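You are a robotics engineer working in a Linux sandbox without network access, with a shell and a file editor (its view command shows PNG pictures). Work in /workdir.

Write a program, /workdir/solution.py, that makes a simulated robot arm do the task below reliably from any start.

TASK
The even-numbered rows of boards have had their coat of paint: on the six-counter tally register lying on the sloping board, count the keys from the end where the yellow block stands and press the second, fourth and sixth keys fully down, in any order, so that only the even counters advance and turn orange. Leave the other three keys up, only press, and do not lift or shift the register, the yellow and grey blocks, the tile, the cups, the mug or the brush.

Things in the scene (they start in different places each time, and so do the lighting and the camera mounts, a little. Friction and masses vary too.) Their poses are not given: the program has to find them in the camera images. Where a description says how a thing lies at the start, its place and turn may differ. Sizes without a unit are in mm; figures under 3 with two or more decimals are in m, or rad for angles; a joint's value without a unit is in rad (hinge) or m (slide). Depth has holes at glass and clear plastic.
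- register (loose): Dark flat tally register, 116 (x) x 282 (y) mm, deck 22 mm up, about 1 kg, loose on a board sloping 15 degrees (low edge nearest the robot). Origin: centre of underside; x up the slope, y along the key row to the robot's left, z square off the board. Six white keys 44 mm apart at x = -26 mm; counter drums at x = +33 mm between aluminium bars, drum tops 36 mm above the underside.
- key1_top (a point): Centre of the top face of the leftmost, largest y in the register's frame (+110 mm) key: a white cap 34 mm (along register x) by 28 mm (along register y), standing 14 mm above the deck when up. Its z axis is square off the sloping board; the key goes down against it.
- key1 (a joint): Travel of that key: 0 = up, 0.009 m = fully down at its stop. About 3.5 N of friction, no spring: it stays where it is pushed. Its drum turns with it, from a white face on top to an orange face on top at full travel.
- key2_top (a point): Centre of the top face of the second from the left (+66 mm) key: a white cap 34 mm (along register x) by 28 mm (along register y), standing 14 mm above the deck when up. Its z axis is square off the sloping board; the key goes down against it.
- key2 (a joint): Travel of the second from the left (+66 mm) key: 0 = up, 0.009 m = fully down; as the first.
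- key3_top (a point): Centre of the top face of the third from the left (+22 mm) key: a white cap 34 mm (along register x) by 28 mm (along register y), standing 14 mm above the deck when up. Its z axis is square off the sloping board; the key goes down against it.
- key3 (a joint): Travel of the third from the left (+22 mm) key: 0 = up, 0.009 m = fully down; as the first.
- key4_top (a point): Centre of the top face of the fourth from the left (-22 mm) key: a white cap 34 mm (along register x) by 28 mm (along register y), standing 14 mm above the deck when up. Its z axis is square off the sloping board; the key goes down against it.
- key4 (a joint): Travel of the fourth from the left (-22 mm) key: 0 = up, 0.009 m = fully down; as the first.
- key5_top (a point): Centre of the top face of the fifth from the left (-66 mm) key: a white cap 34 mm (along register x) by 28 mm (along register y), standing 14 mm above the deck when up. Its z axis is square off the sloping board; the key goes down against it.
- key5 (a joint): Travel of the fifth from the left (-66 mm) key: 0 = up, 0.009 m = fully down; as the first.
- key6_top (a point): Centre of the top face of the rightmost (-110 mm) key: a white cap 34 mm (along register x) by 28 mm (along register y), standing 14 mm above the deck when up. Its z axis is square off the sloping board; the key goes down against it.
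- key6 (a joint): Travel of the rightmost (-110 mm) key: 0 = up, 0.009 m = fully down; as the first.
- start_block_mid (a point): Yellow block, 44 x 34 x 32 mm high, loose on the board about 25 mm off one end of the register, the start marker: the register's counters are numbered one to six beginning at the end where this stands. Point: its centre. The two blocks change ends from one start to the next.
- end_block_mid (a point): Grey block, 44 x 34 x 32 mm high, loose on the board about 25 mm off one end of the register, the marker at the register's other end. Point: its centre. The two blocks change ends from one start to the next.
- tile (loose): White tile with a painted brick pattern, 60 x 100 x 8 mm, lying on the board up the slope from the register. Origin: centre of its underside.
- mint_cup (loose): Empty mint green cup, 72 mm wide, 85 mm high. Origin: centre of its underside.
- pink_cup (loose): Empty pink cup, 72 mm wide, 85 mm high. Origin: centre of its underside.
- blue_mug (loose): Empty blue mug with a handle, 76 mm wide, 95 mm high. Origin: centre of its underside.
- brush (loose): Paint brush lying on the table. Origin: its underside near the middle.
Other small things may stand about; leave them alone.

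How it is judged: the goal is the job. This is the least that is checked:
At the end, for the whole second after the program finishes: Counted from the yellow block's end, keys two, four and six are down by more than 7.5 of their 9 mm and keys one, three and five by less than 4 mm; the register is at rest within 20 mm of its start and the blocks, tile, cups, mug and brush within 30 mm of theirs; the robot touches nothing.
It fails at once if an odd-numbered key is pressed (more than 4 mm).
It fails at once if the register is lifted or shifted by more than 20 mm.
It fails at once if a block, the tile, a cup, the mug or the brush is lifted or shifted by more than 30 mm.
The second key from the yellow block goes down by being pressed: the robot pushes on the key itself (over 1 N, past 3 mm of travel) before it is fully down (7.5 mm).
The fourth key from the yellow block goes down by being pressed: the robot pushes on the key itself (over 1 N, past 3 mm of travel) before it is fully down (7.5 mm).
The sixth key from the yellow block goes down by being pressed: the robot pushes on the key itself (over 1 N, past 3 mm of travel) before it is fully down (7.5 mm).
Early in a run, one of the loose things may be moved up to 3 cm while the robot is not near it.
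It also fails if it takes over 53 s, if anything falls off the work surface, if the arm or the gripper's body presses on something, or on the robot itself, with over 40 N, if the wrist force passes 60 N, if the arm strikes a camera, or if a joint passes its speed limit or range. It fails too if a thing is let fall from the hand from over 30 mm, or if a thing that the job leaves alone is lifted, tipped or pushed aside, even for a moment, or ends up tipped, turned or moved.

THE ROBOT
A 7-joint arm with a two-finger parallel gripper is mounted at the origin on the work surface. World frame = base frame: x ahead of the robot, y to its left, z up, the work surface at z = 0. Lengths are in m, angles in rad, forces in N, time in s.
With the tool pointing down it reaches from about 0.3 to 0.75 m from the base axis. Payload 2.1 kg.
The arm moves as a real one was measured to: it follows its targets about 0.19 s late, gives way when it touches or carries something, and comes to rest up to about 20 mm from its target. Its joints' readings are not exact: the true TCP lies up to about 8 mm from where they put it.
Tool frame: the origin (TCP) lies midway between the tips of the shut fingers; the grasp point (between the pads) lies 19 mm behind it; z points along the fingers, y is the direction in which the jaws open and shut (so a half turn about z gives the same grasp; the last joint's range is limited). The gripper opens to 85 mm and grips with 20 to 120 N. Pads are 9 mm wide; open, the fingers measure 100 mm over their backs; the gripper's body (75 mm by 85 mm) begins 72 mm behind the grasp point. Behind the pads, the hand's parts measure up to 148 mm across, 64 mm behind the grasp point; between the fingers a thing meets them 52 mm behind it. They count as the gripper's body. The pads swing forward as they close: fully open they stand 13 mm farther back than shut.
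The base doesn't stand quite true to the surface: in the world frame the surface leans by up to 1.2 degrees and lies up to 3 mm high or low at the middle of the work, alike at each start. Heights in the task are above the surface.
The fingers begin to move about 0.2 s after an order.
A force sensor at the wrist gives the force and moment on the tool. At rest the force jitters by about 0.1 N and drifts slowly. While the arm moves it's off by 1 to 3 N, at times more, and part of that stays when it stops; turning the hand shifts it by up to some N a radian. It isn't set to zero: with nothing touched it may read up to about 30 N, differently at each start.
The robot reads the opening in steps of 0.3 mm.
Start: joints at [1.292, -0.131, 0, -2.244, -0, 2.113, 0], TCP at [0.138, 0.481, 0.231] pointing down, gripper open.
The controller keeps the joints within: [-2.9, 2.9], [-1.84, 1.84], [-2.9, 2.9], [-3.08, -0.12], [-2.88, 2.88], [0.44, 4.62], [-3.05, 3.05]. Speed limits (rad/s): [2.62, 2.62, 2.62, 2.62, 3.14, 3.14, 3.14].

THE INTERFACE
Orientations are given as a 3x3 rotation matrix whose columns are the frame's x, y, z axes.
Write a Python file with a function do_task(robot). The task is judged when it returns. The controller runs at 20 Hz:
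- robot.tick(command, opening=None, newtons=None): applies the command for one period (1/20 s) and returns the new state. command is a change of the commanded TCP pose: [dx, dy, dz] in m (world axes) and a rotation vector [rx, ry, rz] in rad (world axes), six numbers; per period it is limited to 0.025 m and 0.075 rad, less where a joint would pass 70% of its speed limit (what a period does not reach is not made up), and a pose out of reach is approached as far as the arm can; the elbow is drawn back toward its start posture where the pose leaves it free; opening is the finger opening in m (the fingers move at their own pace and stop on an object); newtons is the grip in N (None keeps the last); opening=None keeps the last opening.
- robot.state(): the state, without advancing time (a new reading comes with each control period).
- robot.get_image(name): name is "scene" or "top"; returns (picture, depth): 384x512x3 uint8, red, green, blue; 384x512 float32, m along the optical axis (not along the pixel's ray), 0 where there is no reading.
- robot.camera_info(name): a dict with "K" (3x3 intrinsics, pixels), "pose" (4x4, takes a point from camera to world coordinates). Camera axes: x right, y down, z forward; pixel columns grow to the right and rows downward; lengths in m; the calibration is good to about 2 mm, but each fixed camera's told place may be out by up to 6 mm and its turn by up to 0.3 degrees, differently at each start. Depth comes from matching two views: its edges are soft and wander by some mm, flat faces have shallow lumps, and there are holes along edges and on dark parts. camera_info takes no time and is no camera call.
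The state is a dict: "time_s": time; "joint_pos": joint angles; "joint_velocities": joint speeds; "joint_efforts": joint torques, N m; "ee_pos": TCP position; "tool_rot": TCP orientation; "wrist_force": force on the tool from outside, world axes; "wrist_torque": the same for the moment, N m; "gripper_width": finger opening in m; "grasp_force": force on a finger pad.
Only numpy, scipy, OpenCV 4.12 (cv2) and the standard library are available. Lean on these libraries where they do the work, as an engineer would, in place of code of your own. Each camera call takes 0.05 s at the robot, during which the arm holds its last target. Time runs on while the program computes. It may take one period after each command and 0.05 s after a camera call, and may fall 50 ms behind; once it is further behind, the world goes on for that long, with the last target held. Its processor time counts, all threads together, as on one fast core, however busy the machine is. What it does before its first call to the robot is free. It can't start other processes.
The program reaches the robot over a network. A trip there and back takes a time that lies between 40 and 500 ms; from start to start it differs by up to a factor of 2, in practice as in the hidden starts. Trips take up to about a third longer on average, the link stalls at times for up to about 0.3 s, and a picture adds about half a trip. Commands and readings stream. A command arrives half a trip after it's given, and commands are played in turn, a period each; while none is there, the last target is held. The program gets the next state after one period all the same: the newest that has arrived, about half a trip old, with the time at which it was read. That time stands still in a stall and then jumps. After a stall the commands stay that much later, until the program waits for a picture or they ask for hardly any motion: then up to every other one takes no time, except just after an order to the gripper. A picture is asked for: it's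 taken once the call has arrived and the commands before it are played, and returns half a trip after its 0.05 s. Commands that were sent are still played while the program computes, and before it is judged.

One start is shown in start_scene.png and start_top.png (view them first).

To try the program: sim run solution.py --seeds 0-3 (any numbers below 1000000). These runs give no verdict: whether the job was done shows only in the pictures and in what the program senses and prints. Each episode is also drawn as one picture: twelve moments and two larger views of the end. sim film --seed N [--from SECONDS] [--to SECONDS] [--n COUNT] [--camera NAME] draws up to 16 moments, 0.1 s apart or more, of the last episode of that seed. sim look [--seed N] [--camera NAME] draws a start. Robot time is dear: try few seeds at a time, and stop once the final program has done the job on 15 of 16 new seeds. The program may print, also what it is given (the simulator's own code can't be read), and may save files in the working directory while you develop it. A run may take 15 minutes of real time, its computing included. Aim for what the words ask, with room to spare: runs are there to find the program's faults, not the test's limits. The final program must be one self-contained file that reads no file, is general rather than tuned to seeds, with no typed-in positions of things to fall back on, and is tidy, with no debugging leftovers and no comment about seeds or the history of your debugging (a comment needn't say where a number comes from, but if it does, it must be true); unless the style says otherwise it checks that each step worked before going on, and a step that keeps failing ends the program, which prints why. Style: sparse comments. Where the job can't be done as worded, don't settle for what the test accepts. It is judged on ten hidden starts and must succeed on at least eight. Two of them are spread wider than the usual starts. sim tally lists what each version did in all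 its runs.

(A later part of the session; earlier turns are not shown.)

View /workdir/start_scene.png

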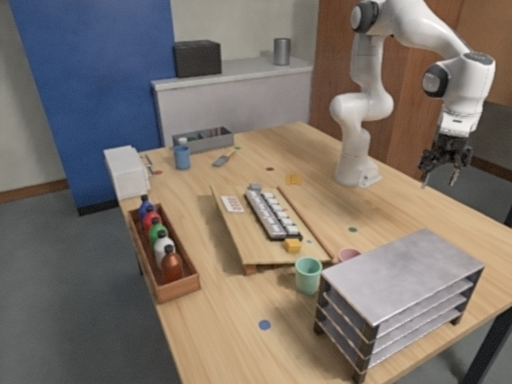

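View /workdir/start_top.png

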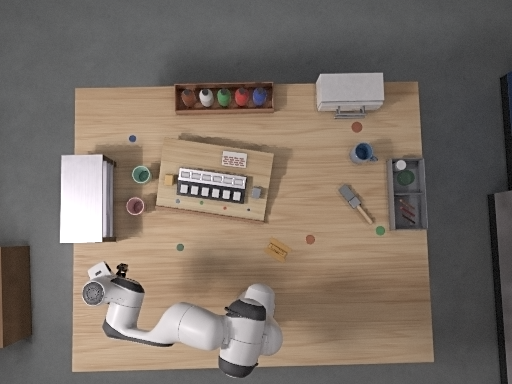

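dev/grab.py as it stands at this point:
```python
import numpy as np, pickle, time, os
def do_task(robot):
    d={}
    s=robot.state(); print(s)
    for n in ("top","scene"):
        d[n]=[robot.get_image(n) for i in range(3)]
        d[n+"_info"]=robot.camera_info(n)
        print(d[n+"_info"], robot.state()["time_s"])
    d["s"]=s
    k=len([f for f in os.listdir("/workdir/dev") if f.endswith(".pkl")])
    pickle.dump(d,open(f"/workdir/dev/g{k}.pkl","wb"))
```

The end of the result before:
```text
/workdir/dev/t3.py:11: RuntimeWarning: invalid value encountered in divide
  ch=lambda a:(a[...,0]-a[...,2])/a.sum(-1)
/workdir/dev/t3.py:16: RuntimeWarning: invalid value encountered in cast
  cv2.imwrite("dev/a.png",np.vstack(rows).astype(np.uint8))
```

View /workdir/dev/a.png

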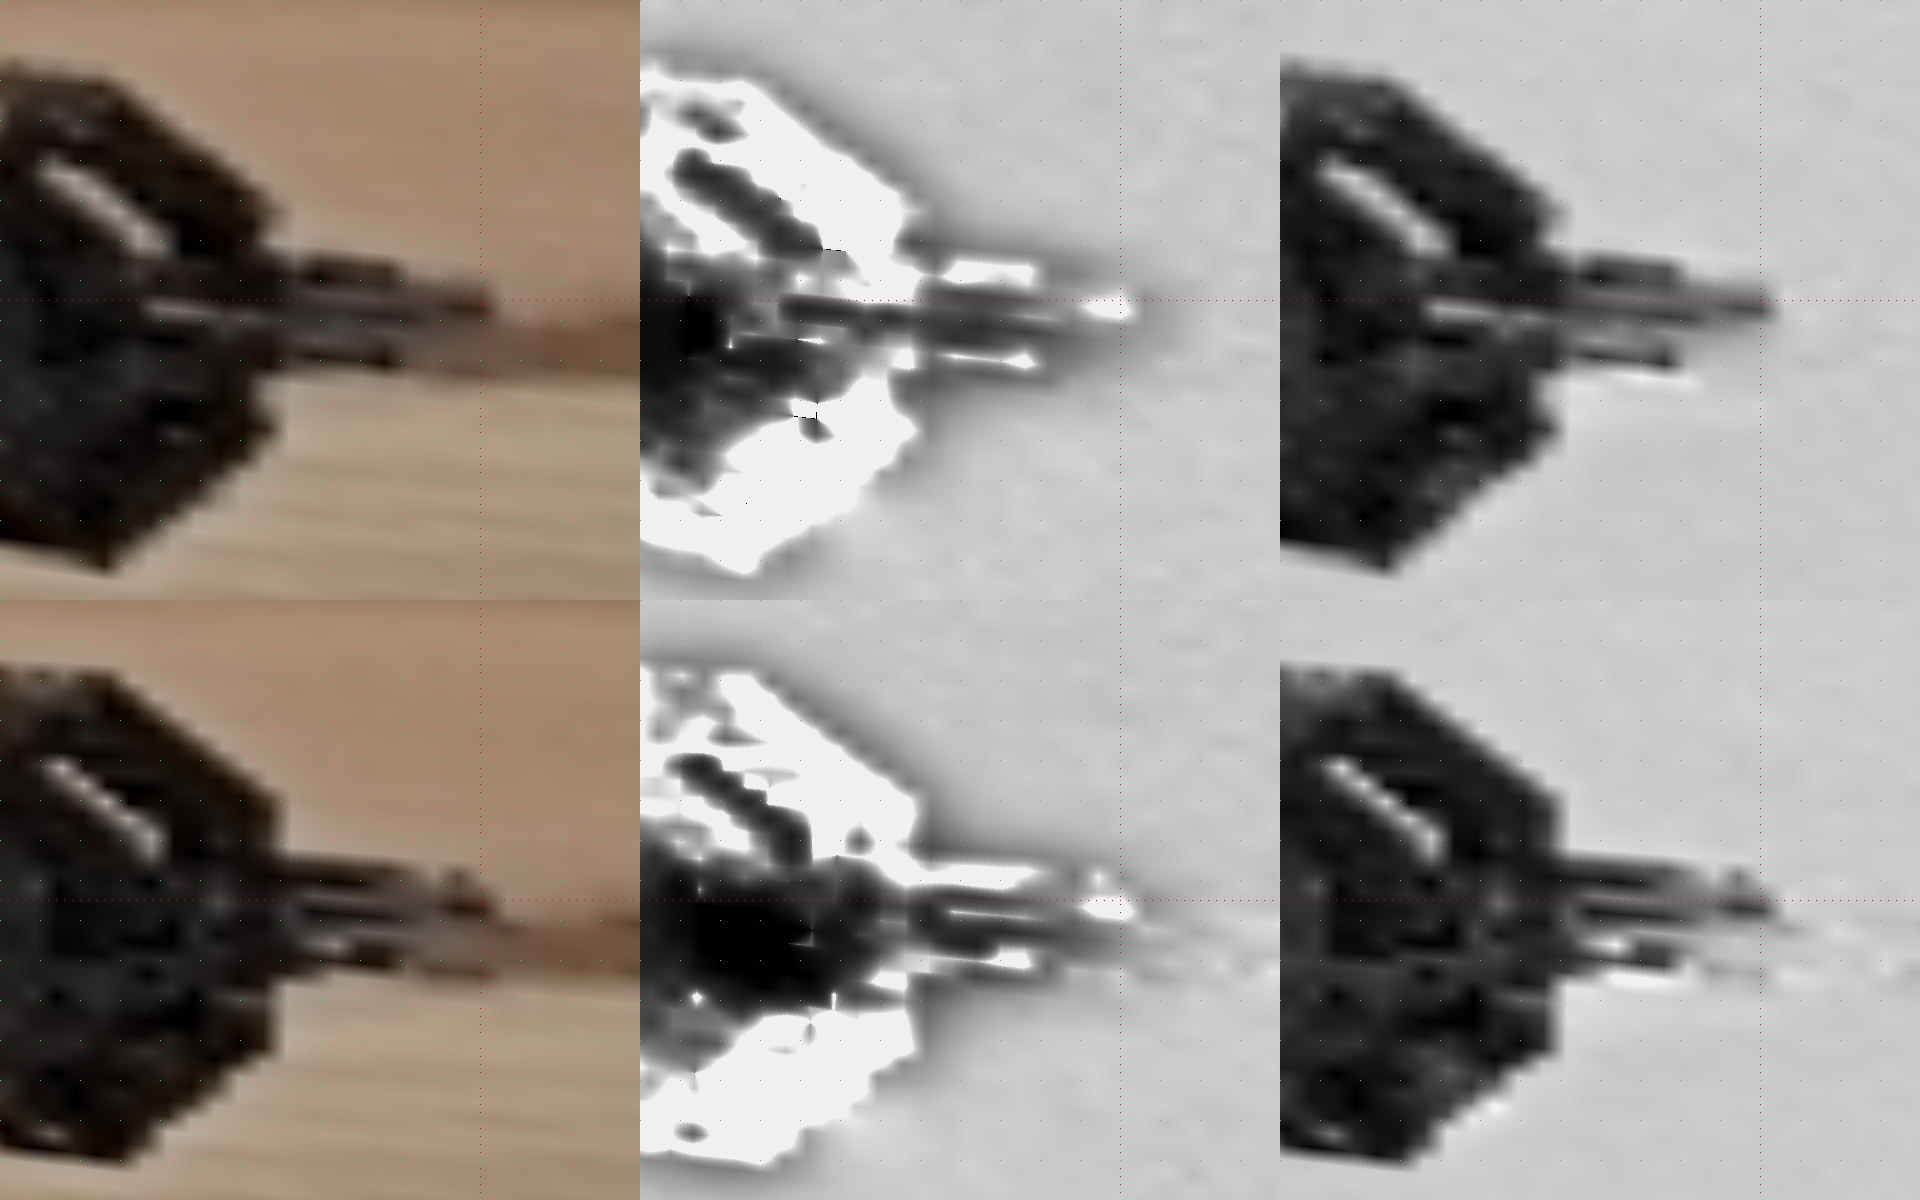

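```bash
cd /workdir; cat > solution.py <<'E'
"""Press the second, fourth and sixth keys of the register, counted from the yellow block.

The keys and the shut fingers are sighted in the same top picture, which cancels most of the
camera's and the arm's errors. Each key is pressed to its stop by force; the drums confirm it.
"""
from collections import namedtuple

import cv2
import numpy as np
from scipy.optimize import least_squares
from scipy.spatial.transform import Rotation
from scipy.special import erf

PERIOD = 0.05
SLOPE = np.radians(15)
KEY_Y = 0.110 - 0.044 * np.arange(6)
KEY_SIZE = (0.034, 0.028)
KEY_HEIGHT = 0.036
DRUM_X = 0.059

HOVER = 0.045
PRESS_SPEED = 0.018
TOUCH_FORCE = 2.5
STOP_FORCE = 9.0
MAX_LEAD = 0.040
MAX_DEPTH = 0.035
STEER_GAIN = 1.1
LAST_PRESS_TIME = 42.0

SIGHT_TILT = np.radians(42)
# Half the outline of the shut hand seen at SIGHT_TILT: tool y and z in mm.
HAND_OUTLINE = [(7.5, 5), (7.5, -19), (13, -19), (14, -50), (31, -50), (61, -92), (63, -105)]

# The centre lies midway along the key tops; the axes are the register's.
Register = namedtuple("Register", "centre rot")


class Failure(Exception):
    pass


def unit(v):
    return v / np.linalg.norm(v)


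def grid(xs, ys):
    x, y = np.meshgrid(xs, ys, indexing="ij")
    return np.stack([x, y, np.zeros_like(x)], -1)


def span(low, high, step):
    return np.arange(low, high + step / 2, step)


def best_shift(image, template, mask=None):
    """Best match of a template: its score and its (row, column) shift from the image's middle."""
    scores = cv2.matchTemplate(image, template, cv2.TM_CCOEFF_NORMED, mask=mask)
    scores[~np.isfinite(scores)] = -1
    at = np.unravel_index(scores.argmax(), scores.shape)
    return scores[at], at - (np.array(scores.shape) - 1) / 2


class View:
    """A picture from the top camera, with its point cloud."""

    def __init__(self, robot):
        picture, self.depth = robot.get_image("top")
        info = robot.camera_info("top")
        self.K, self.rot, self.pos = info["K"], info["pose"][:3, :3], info["pose"][:3, 3]
        self.rgb = picture.astype(np.float32)
        self.grey = cv2.cvtColor(self.rgb, cv2.COLOR_RGB2GRAY)

    def cloud(self):
        v, u = np.nonzero(self.depth > 0)
        rays = np.column_stack([u, v, np.ones_like(u)]) @ (self.rot @ np.linalg.inv(self.K)).T
        return self.pos + rays * self.depth[v, u][:, None], self.rgb[v, u]

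    def sample(self, image, points):
        p = ((points - self.pos) @ self.rot @ self.K.T).astype(np.float32)
        return cv2.remap(image, p[..., 0] / p[..., 2], p[..., 1] / p[..., 2], cv2.INTER_LINEAR)


def key_pattern(x, y):
    def band(t, width):
        return (erf((t + width / 2) / 0.004) - erf((t - width / 2) / 0.004)) / 2
    return band(x, KEY_SIZE[0]) * sum(band(y - k, KEY_SIZE[1]) for k in KEY_Y)


def search_keys(view):
    """Rough centre and yaw of the row of keys, anywhere within reach."""
    step = 0.004
    area = grid(span(0.2, 0.9, step), span(-0.56, 0.56, step)) + [0, 0, 0.09]
    plan = view.sample(view.grey, area)
    cells = grid(span(-0.028, 0.028, step), span(-0.14, 0.14, step))
    template = key_pattern(cells[..., 0], cells[..., 1]).astype(np.float32)
    middle = (np.array(plan.shape[::-1]) - 1) / 2
    matches = []
    for degrees in range(-60, 61, 3):
        turn = cv2.getRotationMatrix2D(tuple(middle), degrees, 1)
        turned = cv2.warpAffine(plan, turn, plan.shape[::-1], borderMode=cv2.BORDER_REPLICATE,
                                flags=cv2.INTER_LINEAR | cv2.WARP_INVERSE_MAP)
        score, shift = best_shift(turned, template)
        col, row = turn @ [*(middle + shift[::-1]), 1]
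        matches.append((score, area[0, 0] + [row * step, col * step, 0], np.radians(degrees)))
    return max(matches, key=lambda m: m[0])[1:]


def fit_board(points, centre, yaw):
    """A point on the board and its normal, from the bare wood around the register."""
    rot = Rotation.from_euler("ZY", [yaw, -SLOPE]).as_matrix()
    p = (points - centre) @ rot
    x, y, z = p.T
    p = p[(abs(y) < 0.19) & (abs(z) < 0.1) & ((abs(x + 0.06) < 0.02) | (abs(x - 0.125) < 0.025))]
    if len(p) < 200:
        raise Failure("no depth readings of the board around the register")
    a, b, c = least_squares(lambda q: p[:, :2] @ q[:2] + q[2] - p[:, 2], [0, 0, np.median(p[:, 2])],
                            loss="cauchy", f_scale=0.005).x
    return centre + c * rot[:, 2], unit(rot @ [-a, -b, 1])


def find_register(view):
    centre, yaw = search_keys(view)
    point, normal = fit_board(view.cloud()[0], centre, yaw)
    ray = centre - view.pos
    centre = view.pos + ray * ((point - view.pos) @ normal + KEY_HEIGHT) / (ray @ normal)
    uphill = unit(np.cross([-np.sin(yaw), np.cos(yaw), 0], normal))
    rot = np.column_stack([uphill, np.cross(normal, uphill), normal])

    cells = grid(span(-0.024, 0.024, 0.003), span(-0.132, 0.132, 0.003))
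    seen = view.sample(view.grey, centre + cells @ rot.T).ravel()
    x, y = cells[..., 0].ravel(), cells[..., 1].ravel()
    fit = least_squares(
        lambda q: q[3] + q[4] * key_pattern(x - q[0] + q[2] * y, y - q[1] - q[2] * x) - seen,
        [0, 0, 0, seen.min(), np.ptp(seen)], x_scale=[1e-3, 1e-3, 1e-2, 10, 10])
    if fit.fun.var() > 0.25 * seen.var() or abs(np.arccos(normal[2]) - SLOPE) > 0.1:
        raise Failure("cannot see six keys on a sloping board")
    dx, dy, turn = fit.x[:3]
    return Register(centre + rot @ [dx, dy, 0], rot @ Rotation.from_rotvec([0, 0, turn]).as_matrix())


def even_keys(view, register):
    """Indices, from the left, of the even keys counted from the yellow block."""
    points, colours = view.cloud()
    x, y, z = ((points - register.centre) @ register.rot).T
    yellowness = []
    for side in (1, -1):
        block = (abs(x - 0.005) < 0.06) & (abs(side * y - 0.19) < 0.04) & (abs(z) < 0.018)
        if block.sum() < 15:
            raise Failure("cannot see a block at each end of the register")
        red, green, blue = np.median(colours[block], axis=0)
        yellowness.append((green - blue) / (red + green + blue))
    if abs(yellowness[0] - yellowness[1]) < 0.06:
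        raise Failure("cannot tell the yellow block from the grey one")
    return [1, 3, 5] if yellowness[0] > yellowness[1] else [0, 2, 4]


def orange_drums(view, register):
    def redness(x, y):
        patch = grid(x + span(-0.004, 0.004, 0.002), y + span(-0.008, 0.008, 0.002))
        red, green, blue = view.sample(view.rgb, register.centre + patch @ register.rot.T).mean((0, 1))
        return (red - blue) / (red + green + blue)
    return {i for i, y in enumerate(KEY_Y) if redness(DRUM_X, y) - redness(0, y) > 0.08}


def has_moved(view, reference, register):
    """Whether the part of the register that the arm leaves in sight has left its place."""
    step, reach = 0.002, 20
    cells = grid(span(-0.08, 0.13, step), span(-0.19, 0.19, step))
    points = register.centre + cells @ register.rot.T
    inner = points[reach:-reach, reach:-reach]
    covered = (view.depth == 0) | (view.depth < reference.depth - 0.05)
    covered = cv2.dilate(cv2.medianBlur(covered.astype(np.uint8), 3), np.ones((7, 7), np.uint8))
    clear = 1 - view.sample(covered, inner)
    if clear.mean() < 0.15:
        return False
    score, shift = best_shift(reference.sample(reference.grey, points), view.sample(view.grey, inner), clear)
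    return score < 0.7 or np.linalg.norm(shift) * step > 0.003


def hand_offset(view, background, state):
    """Where the camera sees the TCP, less where the joints put it, across the line of sight."""
    step, reach = 0.001, 35
    cells = grid(span(-0.110, 0.110, step), span(-0.140, 0.050, step))
    axes = state["tool_rot"][:, 1:].T
    points = state["ee_pos"] + cells[..., :2] @ axes
    ratio = view.sample(view.grey, points) / (view.sample(background.grey, points) + 1)
    darkness = np.clip((0.85 - ratio) / 0.55, 0, 1)

    half = np.array(HAND_OUTLINE)
    outline = np.vstack([half, half[::-1] * [-1, 1]]) - cells[reach, reach, :2] / step
    template = np.zeros(np.array(darkness.shape) - 2 * reach, np.uint8)
    cv2.fillPoly(template, [np.int32(outline[:, ::-1].round())], 1)
    score, shift = best_shift(darkness, cv2.GaussianBlur(template.astype(np.float32), (0, 0), 2))
    if score < 0.7 or abs(shift).max() == reach:
        raise Failure("cannot make out the fingers in the top picture")
    offset, ray = shift * step @ axes, unit(state["ee_pos"] - view.pos)
    return offset - (offset @ ray) * ray


class Arm:
    """Keeps track of the commanded pose; the fingers stay shut."""

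    def __init__(self, robot):
        self.robot = robot
        self.state = robot.state()
        self.pos = self.state["ee_pos"].copy()
        self.rot = Rotation.from_matrix(self.state["tool_rot"])

    def step(self, shift=(0, 0, 0), turn=(0, 0, 0)):
        """One period; returns whether a new reading came."""
        before = self.state["time_s"]
        self.state = self.robot.tick(np.r_[shift, turn], opening=0.0, newtons=40)
        self.pos = self.pos + shift
        self.rot = Rotation.from_rotvec(turn) * self.rot
        return self.state["time_s"] > before

    def move(self, pos, rot=None):
        shift = pos - self.pos
        turn = np.zeros(3) if rot is None else (Rotation.from_matrix(rot) * self.rot.inv()).as_rotvec()
        seconds = 0.5 + max(np.linalg.norm(shift) / 0.22, np.linalg.norm(turn) / 0.7)
        for share in np.diff(-np.cos(np.linspace(0, np.pi, int(seconds / PERIOD) + 1)) / 2):
            self.step(shift * share, turn * share)

    def look(self):
        """A picture taken once the arm has come to rest at its target."""
        for _ in range(3):
            for _ in range(10):
                self.step()
            view = View(self.robot)
            self.step()
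            if (abs(self.state["joint_velocities"]).max() < 0.08
                    and np.linalg.norm(self.state["ee_pos"] - self.pos) < 0.035):
                return view
        raise Failure("the arm does not come to rest at its target")

    def press(self, key, normal):
        """Push down through the key top, steering sideways; returns whether it met a stop."""
        rest_force = self.state["wrist_force"]
        deadline = self.state["time_s"] + 8
        fresh, firm = True, 0
        while firm < 3 and self.state["time_s"] < deadline:
            error = key - self.state["ee_pos"]
            depth = error @ normal
            aside = error - depth * normal
            force = (self.state["wrist_force"] - rest_force) @ normal
            if depth > MAX_DEPTH:
                break
            shift = np.zeros(3)
            if fresh:
                firm = firm + 1 if force > STOP_FORCE else 0
                if force < TOUCH_FORCE:
                    shift += aside * STEER_GAIN * PERIOD
                on_line = force > TOUCH_FORCE or np.linalg.norm(aside) < max(0.006, -0.3 * depth)
                if on_line and not firm and (self.state["ee_pos"] - self.pos) @ normal < MAX_LEAD:
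                    shift -= normal * PRESS_SPEED * PERIOD
            fresh = self.step(shift)
        self.move(self.pos + (HOVER - (self.pos - key) @ normal) * normal)
        return firm == 3


class Job:
    def __init__(self, robot):
        self.arm = Arm(robot)
        for attempts_left in (2, 1, 0):
            try:
                self.background = View(robot)
                self.register = find_register(self.background)
                self.wanted = even_keys(self.background, self.register)
                return
            except Failure:
                if not attempts_left:
                    raise

    def sighting_pose(self):
        """Short of the keys, leaning so that the camera sees both them and the fingers."""
        centre, rot = self.register
        nearest = centre[0] - abs(rot[0, 1]) * KEY_Y[0]
        pos = np.array([max(nearest - 0.11, 0.32), np.clip(centre[1] + 0.08, 0.05, 0.25), centre[2] + 0.07])
        ray = unit(pos - self.background.pos)
        jaws = unit(np.cross(ray, [0, 1, 0]))
        along = Rotation.from_rotvec(-SIGHT_TILT * jaws).apply(ray)
        return pos, np.column_stack([np.cross(jaws, along), jaws, along])

    def survey(self):
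        """Find the register and the fingers afresh and read the drums."""
        self.arm.move(*self.sighting_pose())
        for attempts_left in (2, 1, 0):
            try:
                self.view = self.arm.look()
                self.offset = hand_offset(self.view, self.background, self.arm.state)
                self.register = find_register(self.view)
                self.advanced = orange_drums(self.view, self.register)
                return
            except Failure:
                if not attempts_left:
                    raise

    def press_keys(self, indices):
        centre, rot = self.register
        uphill, left, normal = rot.T
        for i in indices:
            if self.arm.state["time_s"] > LAST_PRESS_TIME:
                return
            key = centre + KEY_Y[i] * left - self.offset
            self.arm.move(key + HOVER * normal, np.column_stack([left, uphill, -normal]))
            if has_moved(self.arm.look(), self.view, self.register):
                print("The register has moved; looking again.")
                return
            if self.arm.press(key, normal):
                self.pressed.add(i)
            else:
                print(f"Key {i + 1} from the left did not meet its stop.")
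                return

    def run(self):
        self.pressed = set()
        self.survey()
        for rounds_left in (3, 2, 1, 0):
            if self.advanced - set(self.wanted):
                raise Failure("an odd counter shows orange")
            missing = [i for i in self.wanted if i not in self.pressed & self.advanced]
            if not missing:
                return
            if not rounds_left or self.arm.state["time_s"] > LAST_PRESS_TIME:
                raise Failure(f"keys {[i + 1 for i in missing]} from the left are not confirmed down")
            self.press_keys(missing)
            self.survey()


def do_task(robot):
    try:
        Job(robot).run()
    except Failure as why:
        print(f"Stopped: {why}.")
    else:
        print("Done: the three even counters are orange, the odd ones white.")
E
cat > dev/tail.py <<'E'

import pickle as _pk, uuid as _uu
_orig=do_task
def do_task(robot):
    L=dict(ticks=[],pics=[],ev=[])
    class Spy:
        def state(s): return robot.state()
        def camera_info(s,n): return robot.camera_info(n)
        def tick(s,c,**k):
            r=robot.tick(c,**k); L["ticks"].append((np.array(c),r)); return r
        def get_image(s,n):
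            r=robot.get_image(n); L["pics"].append((r,robot.camera_info(n),len(L["ticks"]))); return r
    g=globals(); np.set_printoptions(precision=1,suppress=True)
    bs,ho,hm,fr,pr=best_shift,hand_offset,has_moved,find_register,Arm.press
    last=[None]
    def _bs(*a): last[0]=bs(*a); return last[0]
    def _ho(*a):
        try: r=ho(*a)
        finally: print(" hand",round(a[2]["time_s"],1),round(float(last[0][0]),2),last[0][1])
        return r
    def _hm(*a):
        last[0]=None; r=hm(*a); print(" moved?",r,last[0]); return r
    def _fr(v):
        r=fr(v); print(" reg",r.centre*1e3,np.degrees(np.arctan2(-r.rot[0,1],r.rot[1,1])).round(1)); L["ev"].append(("reg",len(L["pics"])-1,r.centre,r.rot)); return r
    def _pr(s,key,n):
        a=len(L["ticks"]); f0=s.state["wrist_force"]; r=pr(s,key,n); T=[t[1] for t in L["ticks"][a:]]
        F=np.array([(t["wrist_force"]-f0)@n for t in T]); P=np.array([t["ee_pos"]-key for t in T]); h=P@n; A=(P-h[:,None]*n)*1e3
        k=h.argmin(); c=np.abs(h[:k+1]-h[k]-.009).argmin()
        print(" press",r,"t",round(T[0]["time_s"],1),round(T[-1]["time_s"],1),"stop h",(h[k]*1e3).round(1),"aside@touch",A[c,:2],"@stop",A[k,:2],"Fmax",F.max().round(1))
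        L["ev"].append(("press",a,len(L["ticks"]),key,n)); return r
    g.update(best_shift=_bs,hand_offset=_ho,has_moved=_hm,find_register=_fr); Arm.press=_pr
    try: _orig(Spy())
    finally:
        name=_uu.uuid4().hex[:5]; print(" log",name); _pk.dump(L,open(f"/workdir/dev/logs/{name}.pk","wb"))
E
mkdir -p dev/logs; cat solution.py dev/tail.py > dev/spy.py
cat > dev/off.py <<'E'
import sys,pickle; sys.path.insert(0,".")
from solution import *
class F:
    def __init__(s,a,i): s.a,s.i=a,i
    def get_image(s,n): return s.a
    def camera_info(s,n): return s.i
def V(a,i): return View(F(a,i))
if __name__=="__main__":
    for k in range(4):
        d=pickle.load(open(f"dev/g{k}.pkl","rb")); v=V(d["top"][0],d["top_info"]); r=find_register(v); print(r.centre,r.rot[:,2],even_keys(v,r),orange_drums(v,r))
    log,pics,c,R,key=pickle.load(open("dev/e1.pk","rb"))
    vs=[V(p["top"][:2],p["top"][2]) for p in pics]
    r=find_register(vs[1]); print(hand_offset(vs[1],vs[0],pics[1]["s"]),hand_offset(vs[4],vs[0],pics[4]["s"]),has_moved(vs[2],vs[1],r),orange_drums(vs[4],r))
E
python3 dev/off.py && sim run dev/spy.py --seeds 0-2
```

```text
Traceback (most recent call last):
  File "/workdir/dev/off.py", line 10, in <module>
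    d=pickle.load(open(f"dev/g{k}.pkl","rb")); v=V(d["top"][0],d["top_info"]); r=find_register(v); print(r.centre,r.rot[:,2],even_keys(v,r),orange_drums(v,r))
                                                                                                                             ~~~~~~~~~^^^^^
  File "/workdir/solution.py", line 149, in even_keys
    raise Failure("cannot see a block at each end of the register")
solution.Failure: cannot see a block at each end of the register
```

```bash
cd /workdir; cat > dev/t4.py <<'E'
import sys; sys.path.insert(0,"dev")
from off import *
np.set_printoptions(precision=3,suppress=True)
rows=[]
for k in range(4):
    d=pickle.load(open(f"dev/g{k}.pkl","rb")); v=V(d["top"][0],d["top_info"]); print(search_keys(v)); r=find_register(v); print(r.centre,r.rot[:,2])
    P,C=v.cloud(); Q=(P-r.centre)@r.rot
    g=grid(span(-.13,.2,.001),span(-.28,.28,.001))
    H=np.zeros(v.depth.shape,np.float32); H[v.depth>0]=Q[:,2]
    p=r.centre+g@r.rot.T
    rows.append(np.hstack([v.sample(v.rgb,p)[...,::-1].astype(np.uint8),cv2.applyColorMap(np.clip((v.sample(H,p)+.06)/.08*255,0,255).astype(np.uint8),cv2.COLORMAP_TURBO)]))
    x,y,z=Q.T
    for s in (1,-1): print(np.sort(z[(abs(x-.005)<.06)&(abs(s*y-.19)<.04)])[::-1][[0,10,30,60,90,150,300]])
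cv2.imwrite("dev/a.png",np.vstack(rows))
E
python3 dev/t4.py
```

View /workdir/dev/a.png

```text
(array([ 0.496, -0.001,  0.09 ]), np.float64(-0.3665191429188092))
[0.498 0.001 0.083] [-0.243  0.133  0.961]
[ 0.01   0.003 -0.002 -0.008 -0.014 -0.022 -0.031]
[-0.009 -0.017 -0.021 -0.024 -0.028 -0.033 -0.039]
(array([ 0.508, -0.029,  0.09 ]), np.float64(0.3665191429188092))
[ 0.509 -0.03   0.074] [-0.264 -0.085  0.961]
[ 0.005 -0.003 -0.008 -0.013 -0.018 -0.025 -0.034]
[ 0.009 -0.001 -0.008 -0.013 -0.017 -0.023 -0.031]
(array([0.547, 0.161, 0.09 ]), np.float64(0.15707963267948966))
[0.548 0.161 0.083] [-0.283 -0.011  0.959]
[ 0.01   0.003 -0.004 -0.008 -0.014 -0.024 -0.033]
[ 0.009  0.    -0.01  -0.016 -0.022 -0.029 -0.036]
(array([0.532, 0.051, 0.09 ]), np.float64(-0.15707963267948966))
[0.53  0.052 0.084] [-0.271  0.043  0.962]
[-0.002 -0.009 -0.013 -0.017 -0.02  -0.027 -0.034]
[ 0.002 -0.009 -0.015 -0.022 -0.027 -0.033 -0.04 ]
```

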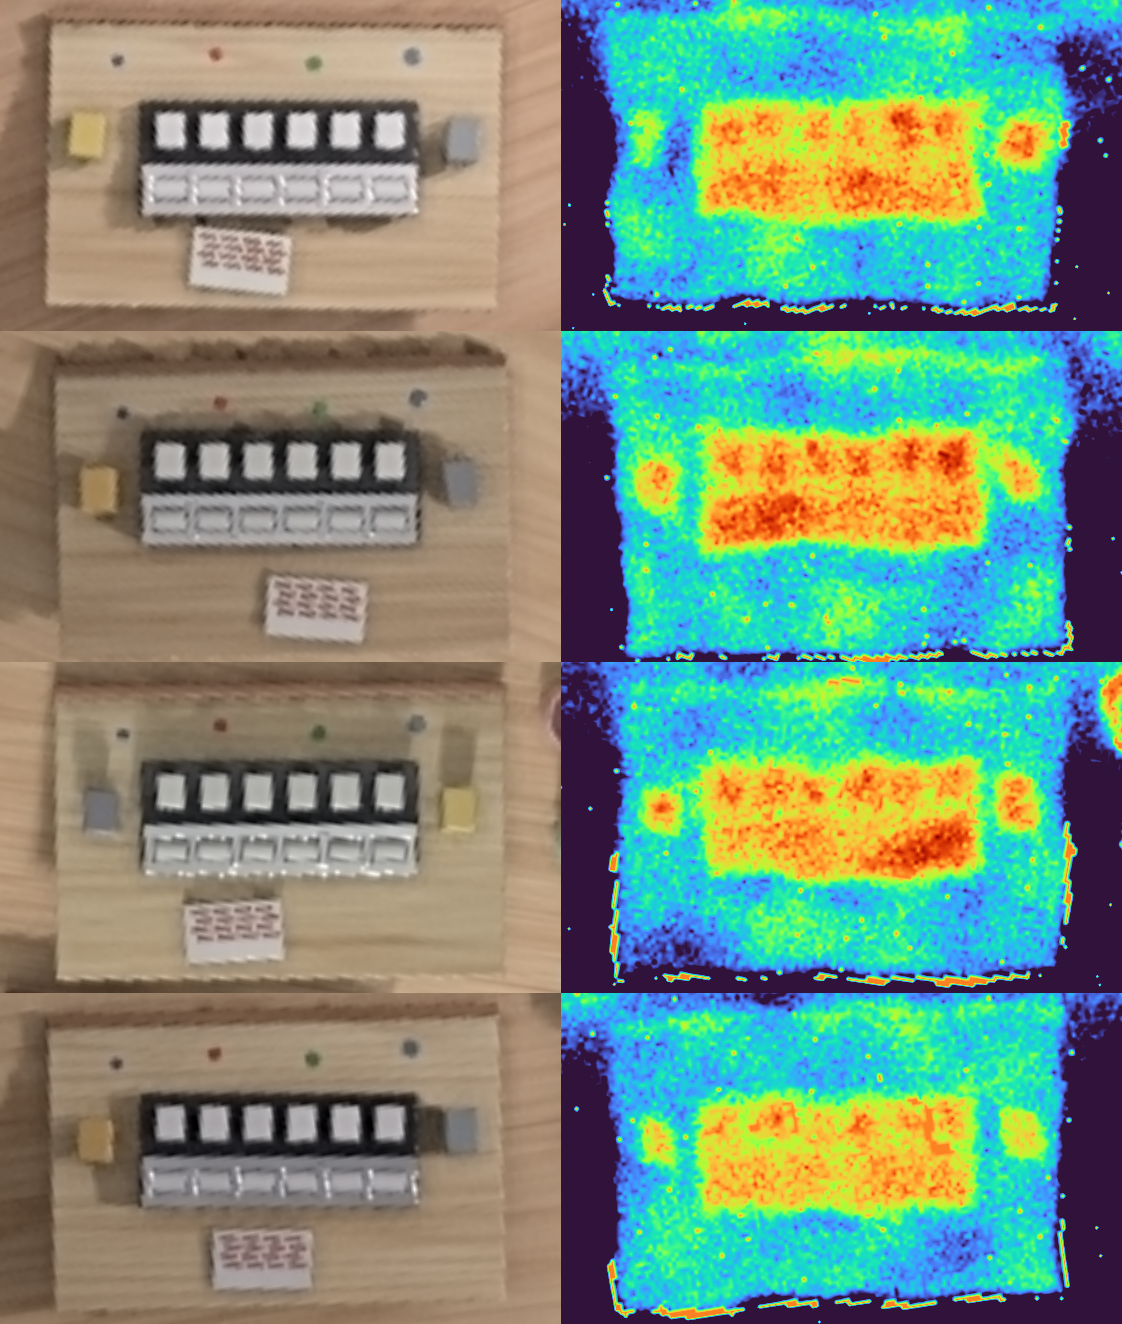

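```bash
cd /workdir; python3 - <<'E'
s=open("solution.py").read()
a=s.index('    points, colours = view.cloud()'); b=s.index('def orange_drums')
s=s[:a]+'''    tints = []
    for side in (1, -1):
        cells = grid(span(-0.05, 0.07, 0.002), side * span(0.155, 0.225, 0.002))
        rgb = cv2.blur(view.sample(view.rgb, register.centre + cells @ register.rot.T), (11, 11))
        yellowness = (rgb[..., 1] - rgb[..., 2]) / (rgb.sum(axis=2) + 1)
        # Against the wood, the yellow block is the peak and the grey one the dip.
        tints.append(yellowness.max() + yellowness.min() - 2 * np.median(yellowness))
    if tints[0] * tints[1] > 0 or abs(tints[0] - tints[1]) < 0.06:
        raise Failure("cannot see the yellow block at one end and the grey one at the other")
    return [1, 3, 5] if tints[0] > tints[1] else [0, 2, 4]


'''+s[b:]
s=s.replace("[:, None], self.rgb[v, u]","[:, None]").replace("view.cloud()[0]","view.cloud()")
open("solution.py","w").write(s)
E
cat > dev/mk.sh <<'E'
sed -e 's/^    if tints\[0\] \* /    print(" tints", np.array(tints)*100)\n&/' -e 's/^    return {i for i, y in enumerate(KEY_Y) if redness/    print(" drums", np.array([redness(DRUM_X, y) - redness(0, y) for y in KEY_Y])*100)\n&/' solution.py | cat - dev/tail.py > dev/spy.py
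E
sh dev/mk.sh; sed -i 's/from solution/from spy/' dev/off.py; python3 dev/off.py && sim run dev/spy.py --seeds 0-2
```

```text
 tints [-4.434735   4.7844214]
 drums [0.03901548 0.05996083 0.02804557 0.10277494 0.10083146 0.06205728]
[0.49815026 0.00074278 0.08270132] [-0.2429351   0.13260223  0.96093662] [0, 2, 4] set()
 tints [-5.1464777  2.3590968]
 drums [-0.25143665 -0.26803416 -0.30437955 -0.10968498 -0.36062583 -0.19260886]
[ 0.50930651 -0.02960994  0.07407396] [-0.26374681 -0.08528344  0.96081442] [0, 2, 4] set()
 tints [ 4.073983  -5.7032595]
 drums [-0.00837119 -0.18016882 -0.2386209  -0.09864066 -0.11388092 -0.22185528]
[0.5481881  0.16123259 0.08313094] [-0.28256915 -0.01102188  0.95918361] [1, 3, 5] set()
 tints [-5.048872   3.3900335]
 drums [-0.11316856 -0.19741482  0.00710561 -0.16811532 -0.19081286 -0.2762714 ]
[0.53042514 0.05218254 0.08355478] [-0.2707104   0.04347007  0.96167886] [0, 2, 4] set()
 drums [-0.18354304 13.708208    0.0239076  -0.23175804 -0.33222    -0.09074378]
[0.0043028  0.00265825 0.000474  ] [0.00410528 0.00132399 0.00040872] False {1}
seed 0: ran (27.68 s, 0.11 s of it while the program computed)
  peaks (forces smoothed over 0.04 s; joint_speed as a share of its limit): {'wrist_N': 14.52, 'joint_speed': 0.26}
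  printed:
     reg [498.2   0.7  82.7] -22.6
     tints [-4.4  4.8]
     hand 3.4 0.94 [ 0. -4.]
     reg [498.2   0.6  83.2] -22.3
     drums [ 0.1  0.1  0.1  0.1  0.  -0. ]
     moved? False (np.float32(0.93880767), array([0., 0.]))
     press True t 5.7 10.5 stop h -11.2 aside@touch [-0.3  0.7] @stop [-0.1  0.8] Fmax 12.0
     moved? False (np.float32(0.9460838), array([0., 0.]))
     press True t 12.1 16.8 stop h -11.2 aside@touch [-1.2  0. ] @stop [-1.2  0.1] Fmax 16.7
     moved? False (np.float32(0.98142415), array([0., 0.]))
     press True t 18.4 23.2 stop h -11.1 aside@touch [-1.1  0.7] @stop [-1.   0.7] Fmax 14.0
     hand 26.3 0.94 [ 0. -4.]
     reg [498.6   0.4  85. ] -22.6
     drums [12.2  0.  12.6  0.1 12.2 -0. ]
    Done: the three even counters are orange, the odd ones white.
     log f82e7
seed 1: ran (27.38 s, 0.12 s of it while the program computed)
  peaks (forces smoothed over 0.04 s; joint_speed as a share of its limit): {'wrist_N': 12.74, 'joint_speed': 0.43}
  printed:
     reg [548.2 161.2  83.1] 7.5
     tints [ 4.1 -5.7]
     hand 3.1 0.89 [-11. -19.]
     reg [548.1 161.2  84.1] 7.5
     drums [-0.  -0.1 -0.2 -0.1 -0.1 -0.3]
     moved? False (np.float32(0.99525934), array([0., 0.]))
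     press True t 5.4 10.3 stop h -15.2 aside@touch [-0.5 -0.2] @stop [-0.5 -0. ] Fmax 15.9
     moved? False (np.float32(0.9942365), array([0., 0.]))
     press True t 11.9 16.9 stop h -15.9 aside@touch [-0.5 -0.2] @stop [-0.5 -0. ] Fmax 11.0
     moved? False (np.float32(0.986144), array([0., 0.]))
     press True t 18.5 23.7 stop h -16.7 aside@touch [-0.3 -0.1] @stop [-0.2  0. ] Fmax 14.4
     hand 26.0 0.88 [-11. -19.]
     reg [547.9 160.9  84.9] 7.6
     drums [-0.   9.6 -0.2 10.6 -0.1 10.6]
    Done: the three even counters are orange, the odd ones white.
     log 6866e
seed 2: ran (28.13 s, 0.08 s of it while the program computed)
  peaks (forces smoothed over 0.04 s; joint_speed as a share of its limit): {'wrist_N': 13.32, 'joint_speed': 0.33}
  printed:
     reg [530.4  52.2  83.6] -8.3
     tints [-5.   3.4]
     hand 3.4 0.94 [ 4. -2.]
     reg [530.3  52.   85. ] -8.3
     drums [-0.2 -0.2 -0.1 -0.1 -0.2 -0. ]
     moved? False (np.float32(0.9776687), array([0., 0.]))
     press True t 5.5 10.3 stop h -13.1 aside@touch [-0.5  0.2] @stop [-0.3  0.4] Fmax 11.3
     moved? False (np.float32(0.9277271), array([0., 0.]))
     press True t 12.1 16.9 stop h -13.9 aside@touch [-1.   0.4] @stop [-0.8  0.6] Fmax 12.6
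     moved? False (np.float32(0.9498499), array([0., 0.]))
     press True t 18.7 23.7 stop h -14.6 aside@touch [-0.5  0.2] @stop [-0.3  0.3] Fmax 12.7
     hand 26.8 0.94 [ 4. -2.]
     reg [530.7  51.9  85.3] -8.3
     drums [12.7 -0.1 12.4 -0.1 12.8 -0.2]
    Done: the three even counters are orange, the odd ones white.
     log be5ce
seed 0 drawn, picture: /workdir/pics/film_8_0.png
seed 1 drawn, picture: /workdir/pics/film_8_1.png
seed 2 drawn, picture: /workdir/pics/film_8_2.png
3 run
```

```bash
cd /workdir; cat > dev/t5.py <<'E'
import sys,pickle; sys.path.insert(0,"dev")
from off import *
tiles=[]
for name in sys.argv[1:]:
    L=pickle.load(open(f"dev/logs/{name}.pk","rb")); vs=[V(p[0],p[1]) for p in L["pics"]]
    s=L["ticks"][L["pics"][-1][2]][1]; v=vs[-1]; o=hand_offset(v,vs[0],s); r=find_register(v)
    pj=lambda p:(lambda q:q[...,:2]/q[...,2:])((p-v.pos)@v.rot@v.K.T)
    u0,v0=(pj(r.centre)-[60,30]).astype(int); Z=6
    im=cv2.resize(v.rgb[v0:v0+85,u0:u0+106,::-1].astype(np.uint8),None,fx=Z,fy=Z,interpolation=cv2.INTER_CUBIC)
    h=np.array(HAND_OUTLINE); h=np.vstack([h[::-1],h*[-1,1]])/1e3
    cv2.polylines(im,[np.int32((pj(s["ee_pos"]+o+h@s["tool_rot"][:,1:].T)-[u0,v0]+.5)*Z)],False,(0,255,0))
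    cv2.circle(im,tuple(np.int32((pj(s["ee_pos"])-[u0,v0]+.5)*Z)),3,(0,0,255),-1)
    cv2.putText(im,name,(5,20),0,.7,(255,0,0),2)
    tiles.append(im)
while len(tiles)%3: tiles.append(tiles[0]*0)
cv2.imwrite("dev/a.png",np.vstack([np.hstack(tiles[i:i+3]) for i in range(0,len(tiles),3)]))
E
python3 dev/t5.py f82e7 6866e be5ce
```

View /workdir/dev/a.png

View /workdir/pics/film_8_1.png

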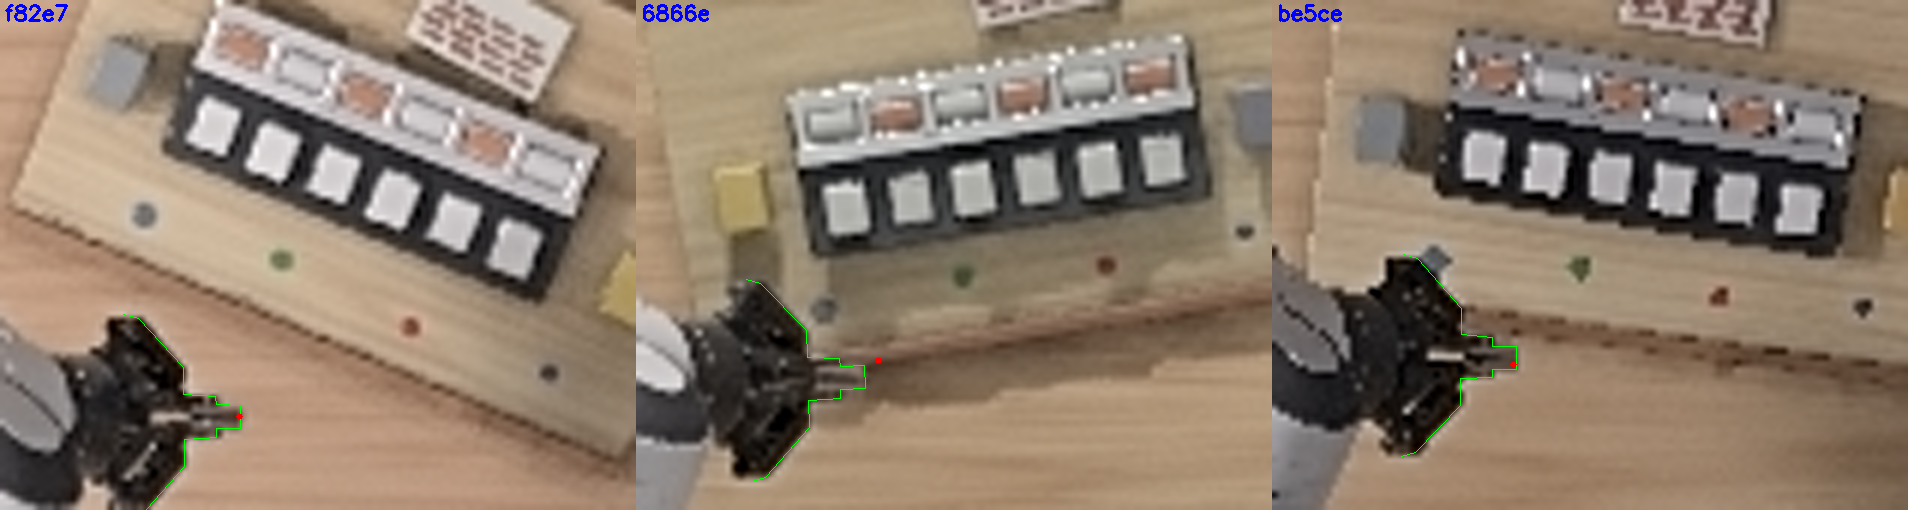

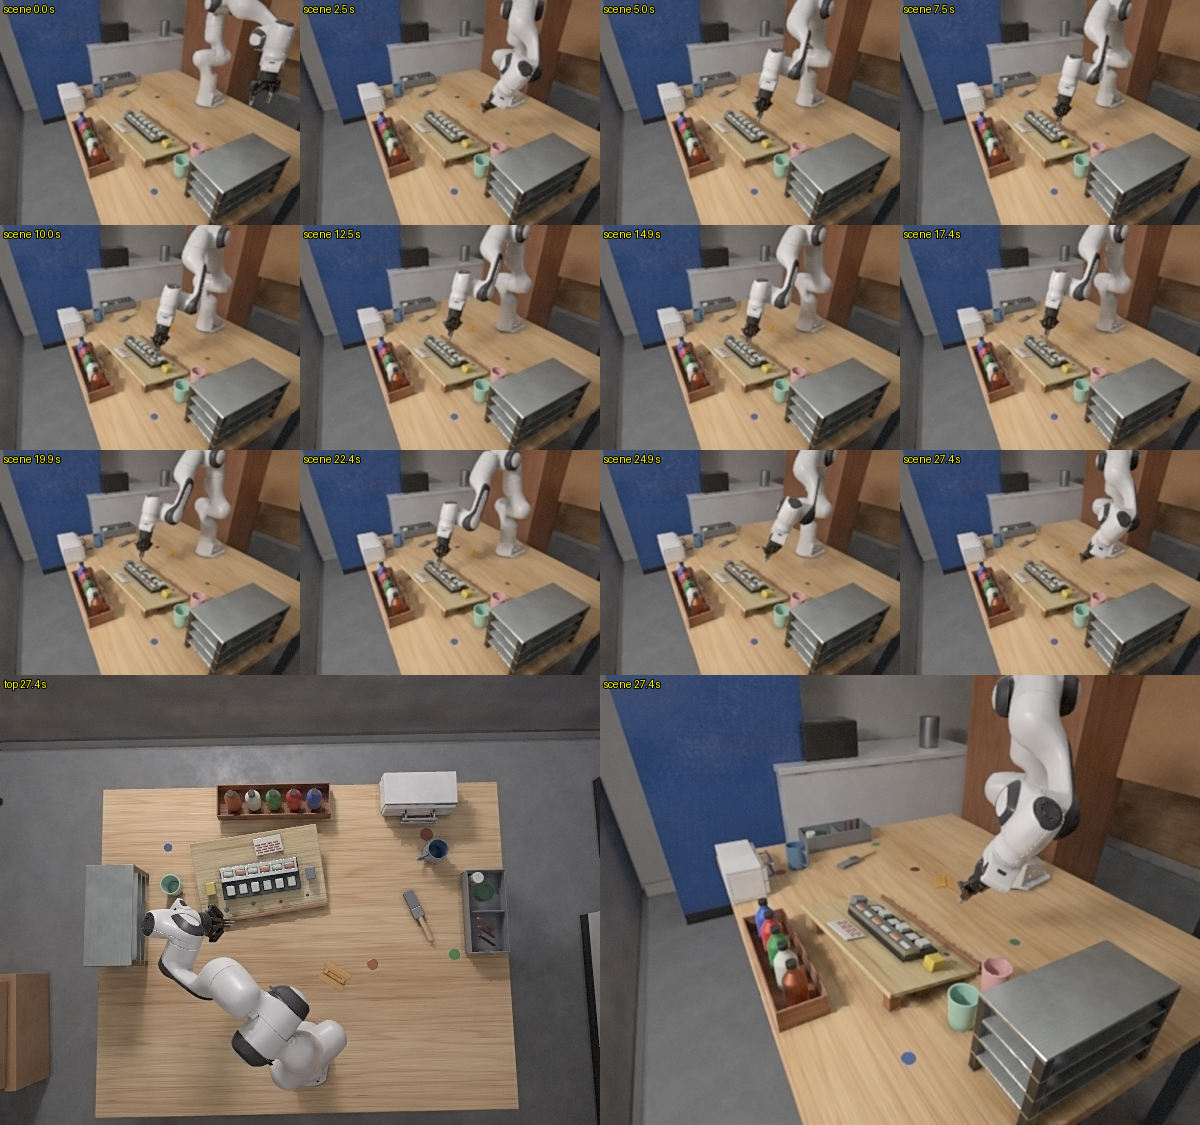

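```bash
cd /workdir; python3 - <<'E'
s=open("solution.py").read()
def rep(a,b):
    global s
    assert s.count(a)==1,a
    s=s.replace(a,b)
rep('''    tints = []
''','''    smooth = cv2.blur(view.rgb, (5, 5))
    tints = []
''')
rep("side * span(0.155, 0.225, 0.002)","side * span(0.166, 0.202, 0.002)")
rep("cv2.blur(view.sample(view.rgb, register.centre + cells @ register.rot.T), (11, 11))","view.sample(smooth, register.centre + cells @ register.rot.T)")
rep("yellowness.max() + yellowness.min() - 2 * np.median(yellowness)","yellowness.max() + yellowness.min()")
rep("if tints[0] * tints[1] > 0 or abs(tints[0] - tints[1]) < 0.06:","if abs(tints[0] - tints[1]) < 0.04:")
rep("cannot see the yellow block at one end and the grey one at the other","cannot tell at which end the yellow block stands")
rep("redness(0, y) > 0.08","redness(0, y) > 0.05")
rep("STOP_FORCE = 9.0","STOP_FORCE = 10.0")
rep("LAST_PRESS_TIME = 42.0","LAST_PRESS_TIME = 38.0")
rep('''                if force < TOUCH_FORCE:
''','''                touching = force > TOUCH_FORCE and depth > -0.015
                if not touching:
''')
rep("on_line = force > TOUCH_FORCE or","on_line = touching or")
rep('''        self.arm = Arm(robot)
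''','''        self.arm = Arm(robot)
        self.pressed = set()
''')
rep('''        self.pressed = set()
        self.survey()''','''        self.survey()''')
open("solution.py","w").write(s)
E
sed -i 's/if tints\\\[0\\\] \\\* /if abs(tints/' dev/mk.sh; sh dev/mk.sh; python3 dev/off.py | grep tints
cat > dev/t6.py <<'E'
import sys,pickle,copy; sys.path.insert(0,"dev")
from off import *
for name in sys.argv[1:]:
    L=pickle.load(open(f"dev/logs/{name}.pk","rb")); vs=[V(p[0],p[1]) for p in L["pics"]]
    r=find_register(vs[1])
    for v in vs[2:5]:
        out=[]
        for dx,dy,a in[(0,0,0),(1.2,0,0),(0,1.2,0),(7.5,0,0),(-7.5,0,0),(0,7.5,0),(5,-5,0),(0,0,4)]:
            ref=copy.copy(vs[1]); q=(r.centre-v.pos)@v.rot@v.K.T
            M=cv2.getRotationMatrix2D(tuple(q[:2]/q[2]),a,1); M[:,2]+=dx,dy
            ref.grey=cv2.warpAffine(ref.grey,M,(512,384)); out.append(int(has_moved(v,ref,r)))
        print(name,out)
E
python3 dev/t6.py f82e7 6866e be5ce; sim run dev/spy.py --seeds 10-13
```

```text
 tints [ 5.245918 18.102388]
 tints [ 5.2602506 16.513203 ]
 tints [18.636526  5.865315]
 tints [ 5.499706 16.734726]
f82e7 [0, 1, 1, 1, 1, 1, 1, 0]
f82e7 [0, 1, 1, 1, 1, 1, 1, 1]
f82e7 [0, 1, 1, 1, 1, 1, 1, 1]
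6866e [0, 1, 1, 1, 1, 1, 1, 1]
6866e [0, 1, 1, 1, 1, 1, 1, 1]
6866e [0, 1, 1, 1, 1, 1, 1, 1]
be5ce [0, 1, 1, 1, 1, 1, 1, 0]
be5ce [0, 1, 1, 1, 1, 1, 1, 1]
be5ce [0, 1, 1, 1, 1, 1, 1, 1]
seed 10: ran (25.62 s, 0.05 s of it while the program computed)
  peaks (forces smoothed over 0.04 s; joint_speed as a share of its limit): {'wrist_N': 14.44, 'joint_speed': 0.48}
  printed:
     reg [543.9 -63.5  67.3] -10.3
     tints [17.3  5.1]
     hand 3.8 0.95 [-5. -4.]
     reg [544.3 -63.8  64.6] -10.1
     drums [-0.4 -0.4 -0.4 -0.3 -0.3 -0.3]
     moved? False (np.float32(0.9377148), array([0., 0.]))
     press True t 6.3 9.8 stop h 7.3 aside@touch [-0.6  0. ] @stop [-0.5  0.2] Fmax 17.0
     moved? False (np.float32(0.97239727), array([0., 0.]))
     press True t 11.5 15.5 stop h 6.3 aside@touch [-4.3  0.9] @stop [-4.1  1. ] Fmax 15.8
     moved? False (np.float32(0.970816), array([0., 0.]))
     press True t 17.1 21.3 stop h 5.4 aside@touch [-2.   0.8] @stop [-2.   0.9] Fmax 15.6
     hand 24.3 0.95 [-5. -4.]
     reg [544.7 -63.5  66.1] -10.2
     drums [-0.3 11.4 -0.4 11.9 -0.2 12. ]
    Done: the three even counters are orange, the odd ones white.
     log 73cd4
seed 11: ran (28.97 s, 0.09 s of it while the program computed)
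  peaks (forces smoothed over 0.04 s; joint_speed as a share of its limit): {'wrist_N': 15.56, 'joint_speed': 0.43}
  printed:
     reg [426.7  -1.4  69.1] -0.6
     tints [19.   6.3]
     hand 3.4 0.91 [-14.   2.]
     reg [426.9  -1.4  70.2] -0.9
     drums [-0.2 -0.  -0.  -0.1 -0.1 -0.1]
     moved? False (np.float32(0.9979263), array([0., 0.]))
     press True t 5.8 10.0 stop h -3.6 aside@touch [-1.9 -0.1] @stop [-1.7 -0. ] Fmax 19.6
     moved? False (np.float32(0.98130935), array([0., 0.]))
     press True t 11.6 15.8 stop h -2.9 aside@touch [-2.1  0.5] @stop [-1.8  0.5] Fmax 19.4
     moved? False (np.float32(0.9755729), array([0., 0.]))
     press True t 17.5 21.8 stop h -2.0 aside@touch [-0.1  0.1] @stop [0.1 0.1] Fmax 16.7
     hand 27.6 0.94 [-13.   2.]
     reg [427.4  -1.5  71.6] -0.5
     drums [-0.2 10.4 -0.1 10.3 -0.  10.7]
    Done: the three even counters are orange, the odd ones white.
     log 05e04
seed 12: ran (29.01 s, 0.08 s of it while the program computed)
  peaks (forces smoothed over 0.04 s; joint_speed as a share of its limit): {'wrist_N': 15.42, 'joint_speed': 0.38}
  printed:
     reg [448.8  16.2  72.8] -8.7
     tints [18.5  5. ]
     hand 3.5 0.91 [-2. -9.]
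     reg [449.   16.1  71.8] -8.8
     drums [ 0.1 -0.2 -0.   0.  -0.1 -0. ]
     moved? False (np.float32(0.998543), array([0., 0.]))
     press True t 7.1 11.2 stop h -3.5 aside@touch [-1.6  0. ] @stop [-1.3  0. ] Fmax 15.1
     moved? False (np.float32(0.9903607), array([0., 0.]))
     press True t 12.9 17.1 stop h -2.8 aside@touch [-2.7  0.1] @stop [-2.3  0.1] Fmax 16.5
     moved? False (np.float32(0.9788294), array([0., 0.]))
     press True t 18.7 22.8 stop h -2.0 aside@touch [-2.4  0.9] @stop [-1.9  0.8] Fmax 16.1
     hand 27.7 0.93 [-2. -8.]
     reg [449.3  16.1  72.9] -8.8
     drums [ 0.  10.4  0.  10.9 -0.1 10.5]
    Done: the three even counters are orange, the odd ones white.
     log 705aa
seed 13: ran (28.19 s, 0.08 s of it while the program computed)
  peaks (forces smoothed over 0.04 s; joint_speed as a share of its limit): {'wrist_N': 13.29, 'joint_speed': 0.35}
  printed:
     reg [532.7 137.3  81.5] -5.9
     tints [15.8  4.6]
     hand 3.1 0.93 [ 1. -5.]
     reg [533.  137.4  79. ] -5.9
     drums [-0.3 -0.3 -0.4 -0.4 -0.3 -0.3]
     moved? False (np.float32(0.9972953), array([0., 0.]))
     press True t 5.3 10.2 stop h -12.5 aside@touch [-0.6 -0.1] @stop [-0.5 -0.1] Fmax 15.7
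     moved? False (np.float32(0.9953904), array([0., 0.]))
     press True t 11.9 17.0 stop h -11.9 aside@touch [-0.5  0.2] @stop [-0.3  0.2] Fmax 11.7
     moved? False (np.float32(0.96639794), array([0., 0.]))
     press True t 18.8 23.7 stop h -11.1 aside@touch [-1. -0.] @stop [-0.8 -0. ] Fmax 13.3
     hand 26.8 0.94 [ 2. -5.]
     reg [533.4 137.1  80.2] -5.7
     drums [-0.2 10.9 -0.3 11.3 -0.3 10.7]
    Done: the three even counters are orange, the odd ones white.
     log 86120
seed 10 drawn, picture: /workdir/pics/film_12_10.png
seed 11 drawn, picture: /workdir/pics/film_12_11.png
seed 12 drawn, picture: /workdir/pics/film_12_12.png
seed 13 drawn, picture: /workdir/pics/film_12_13.png
4 run
```

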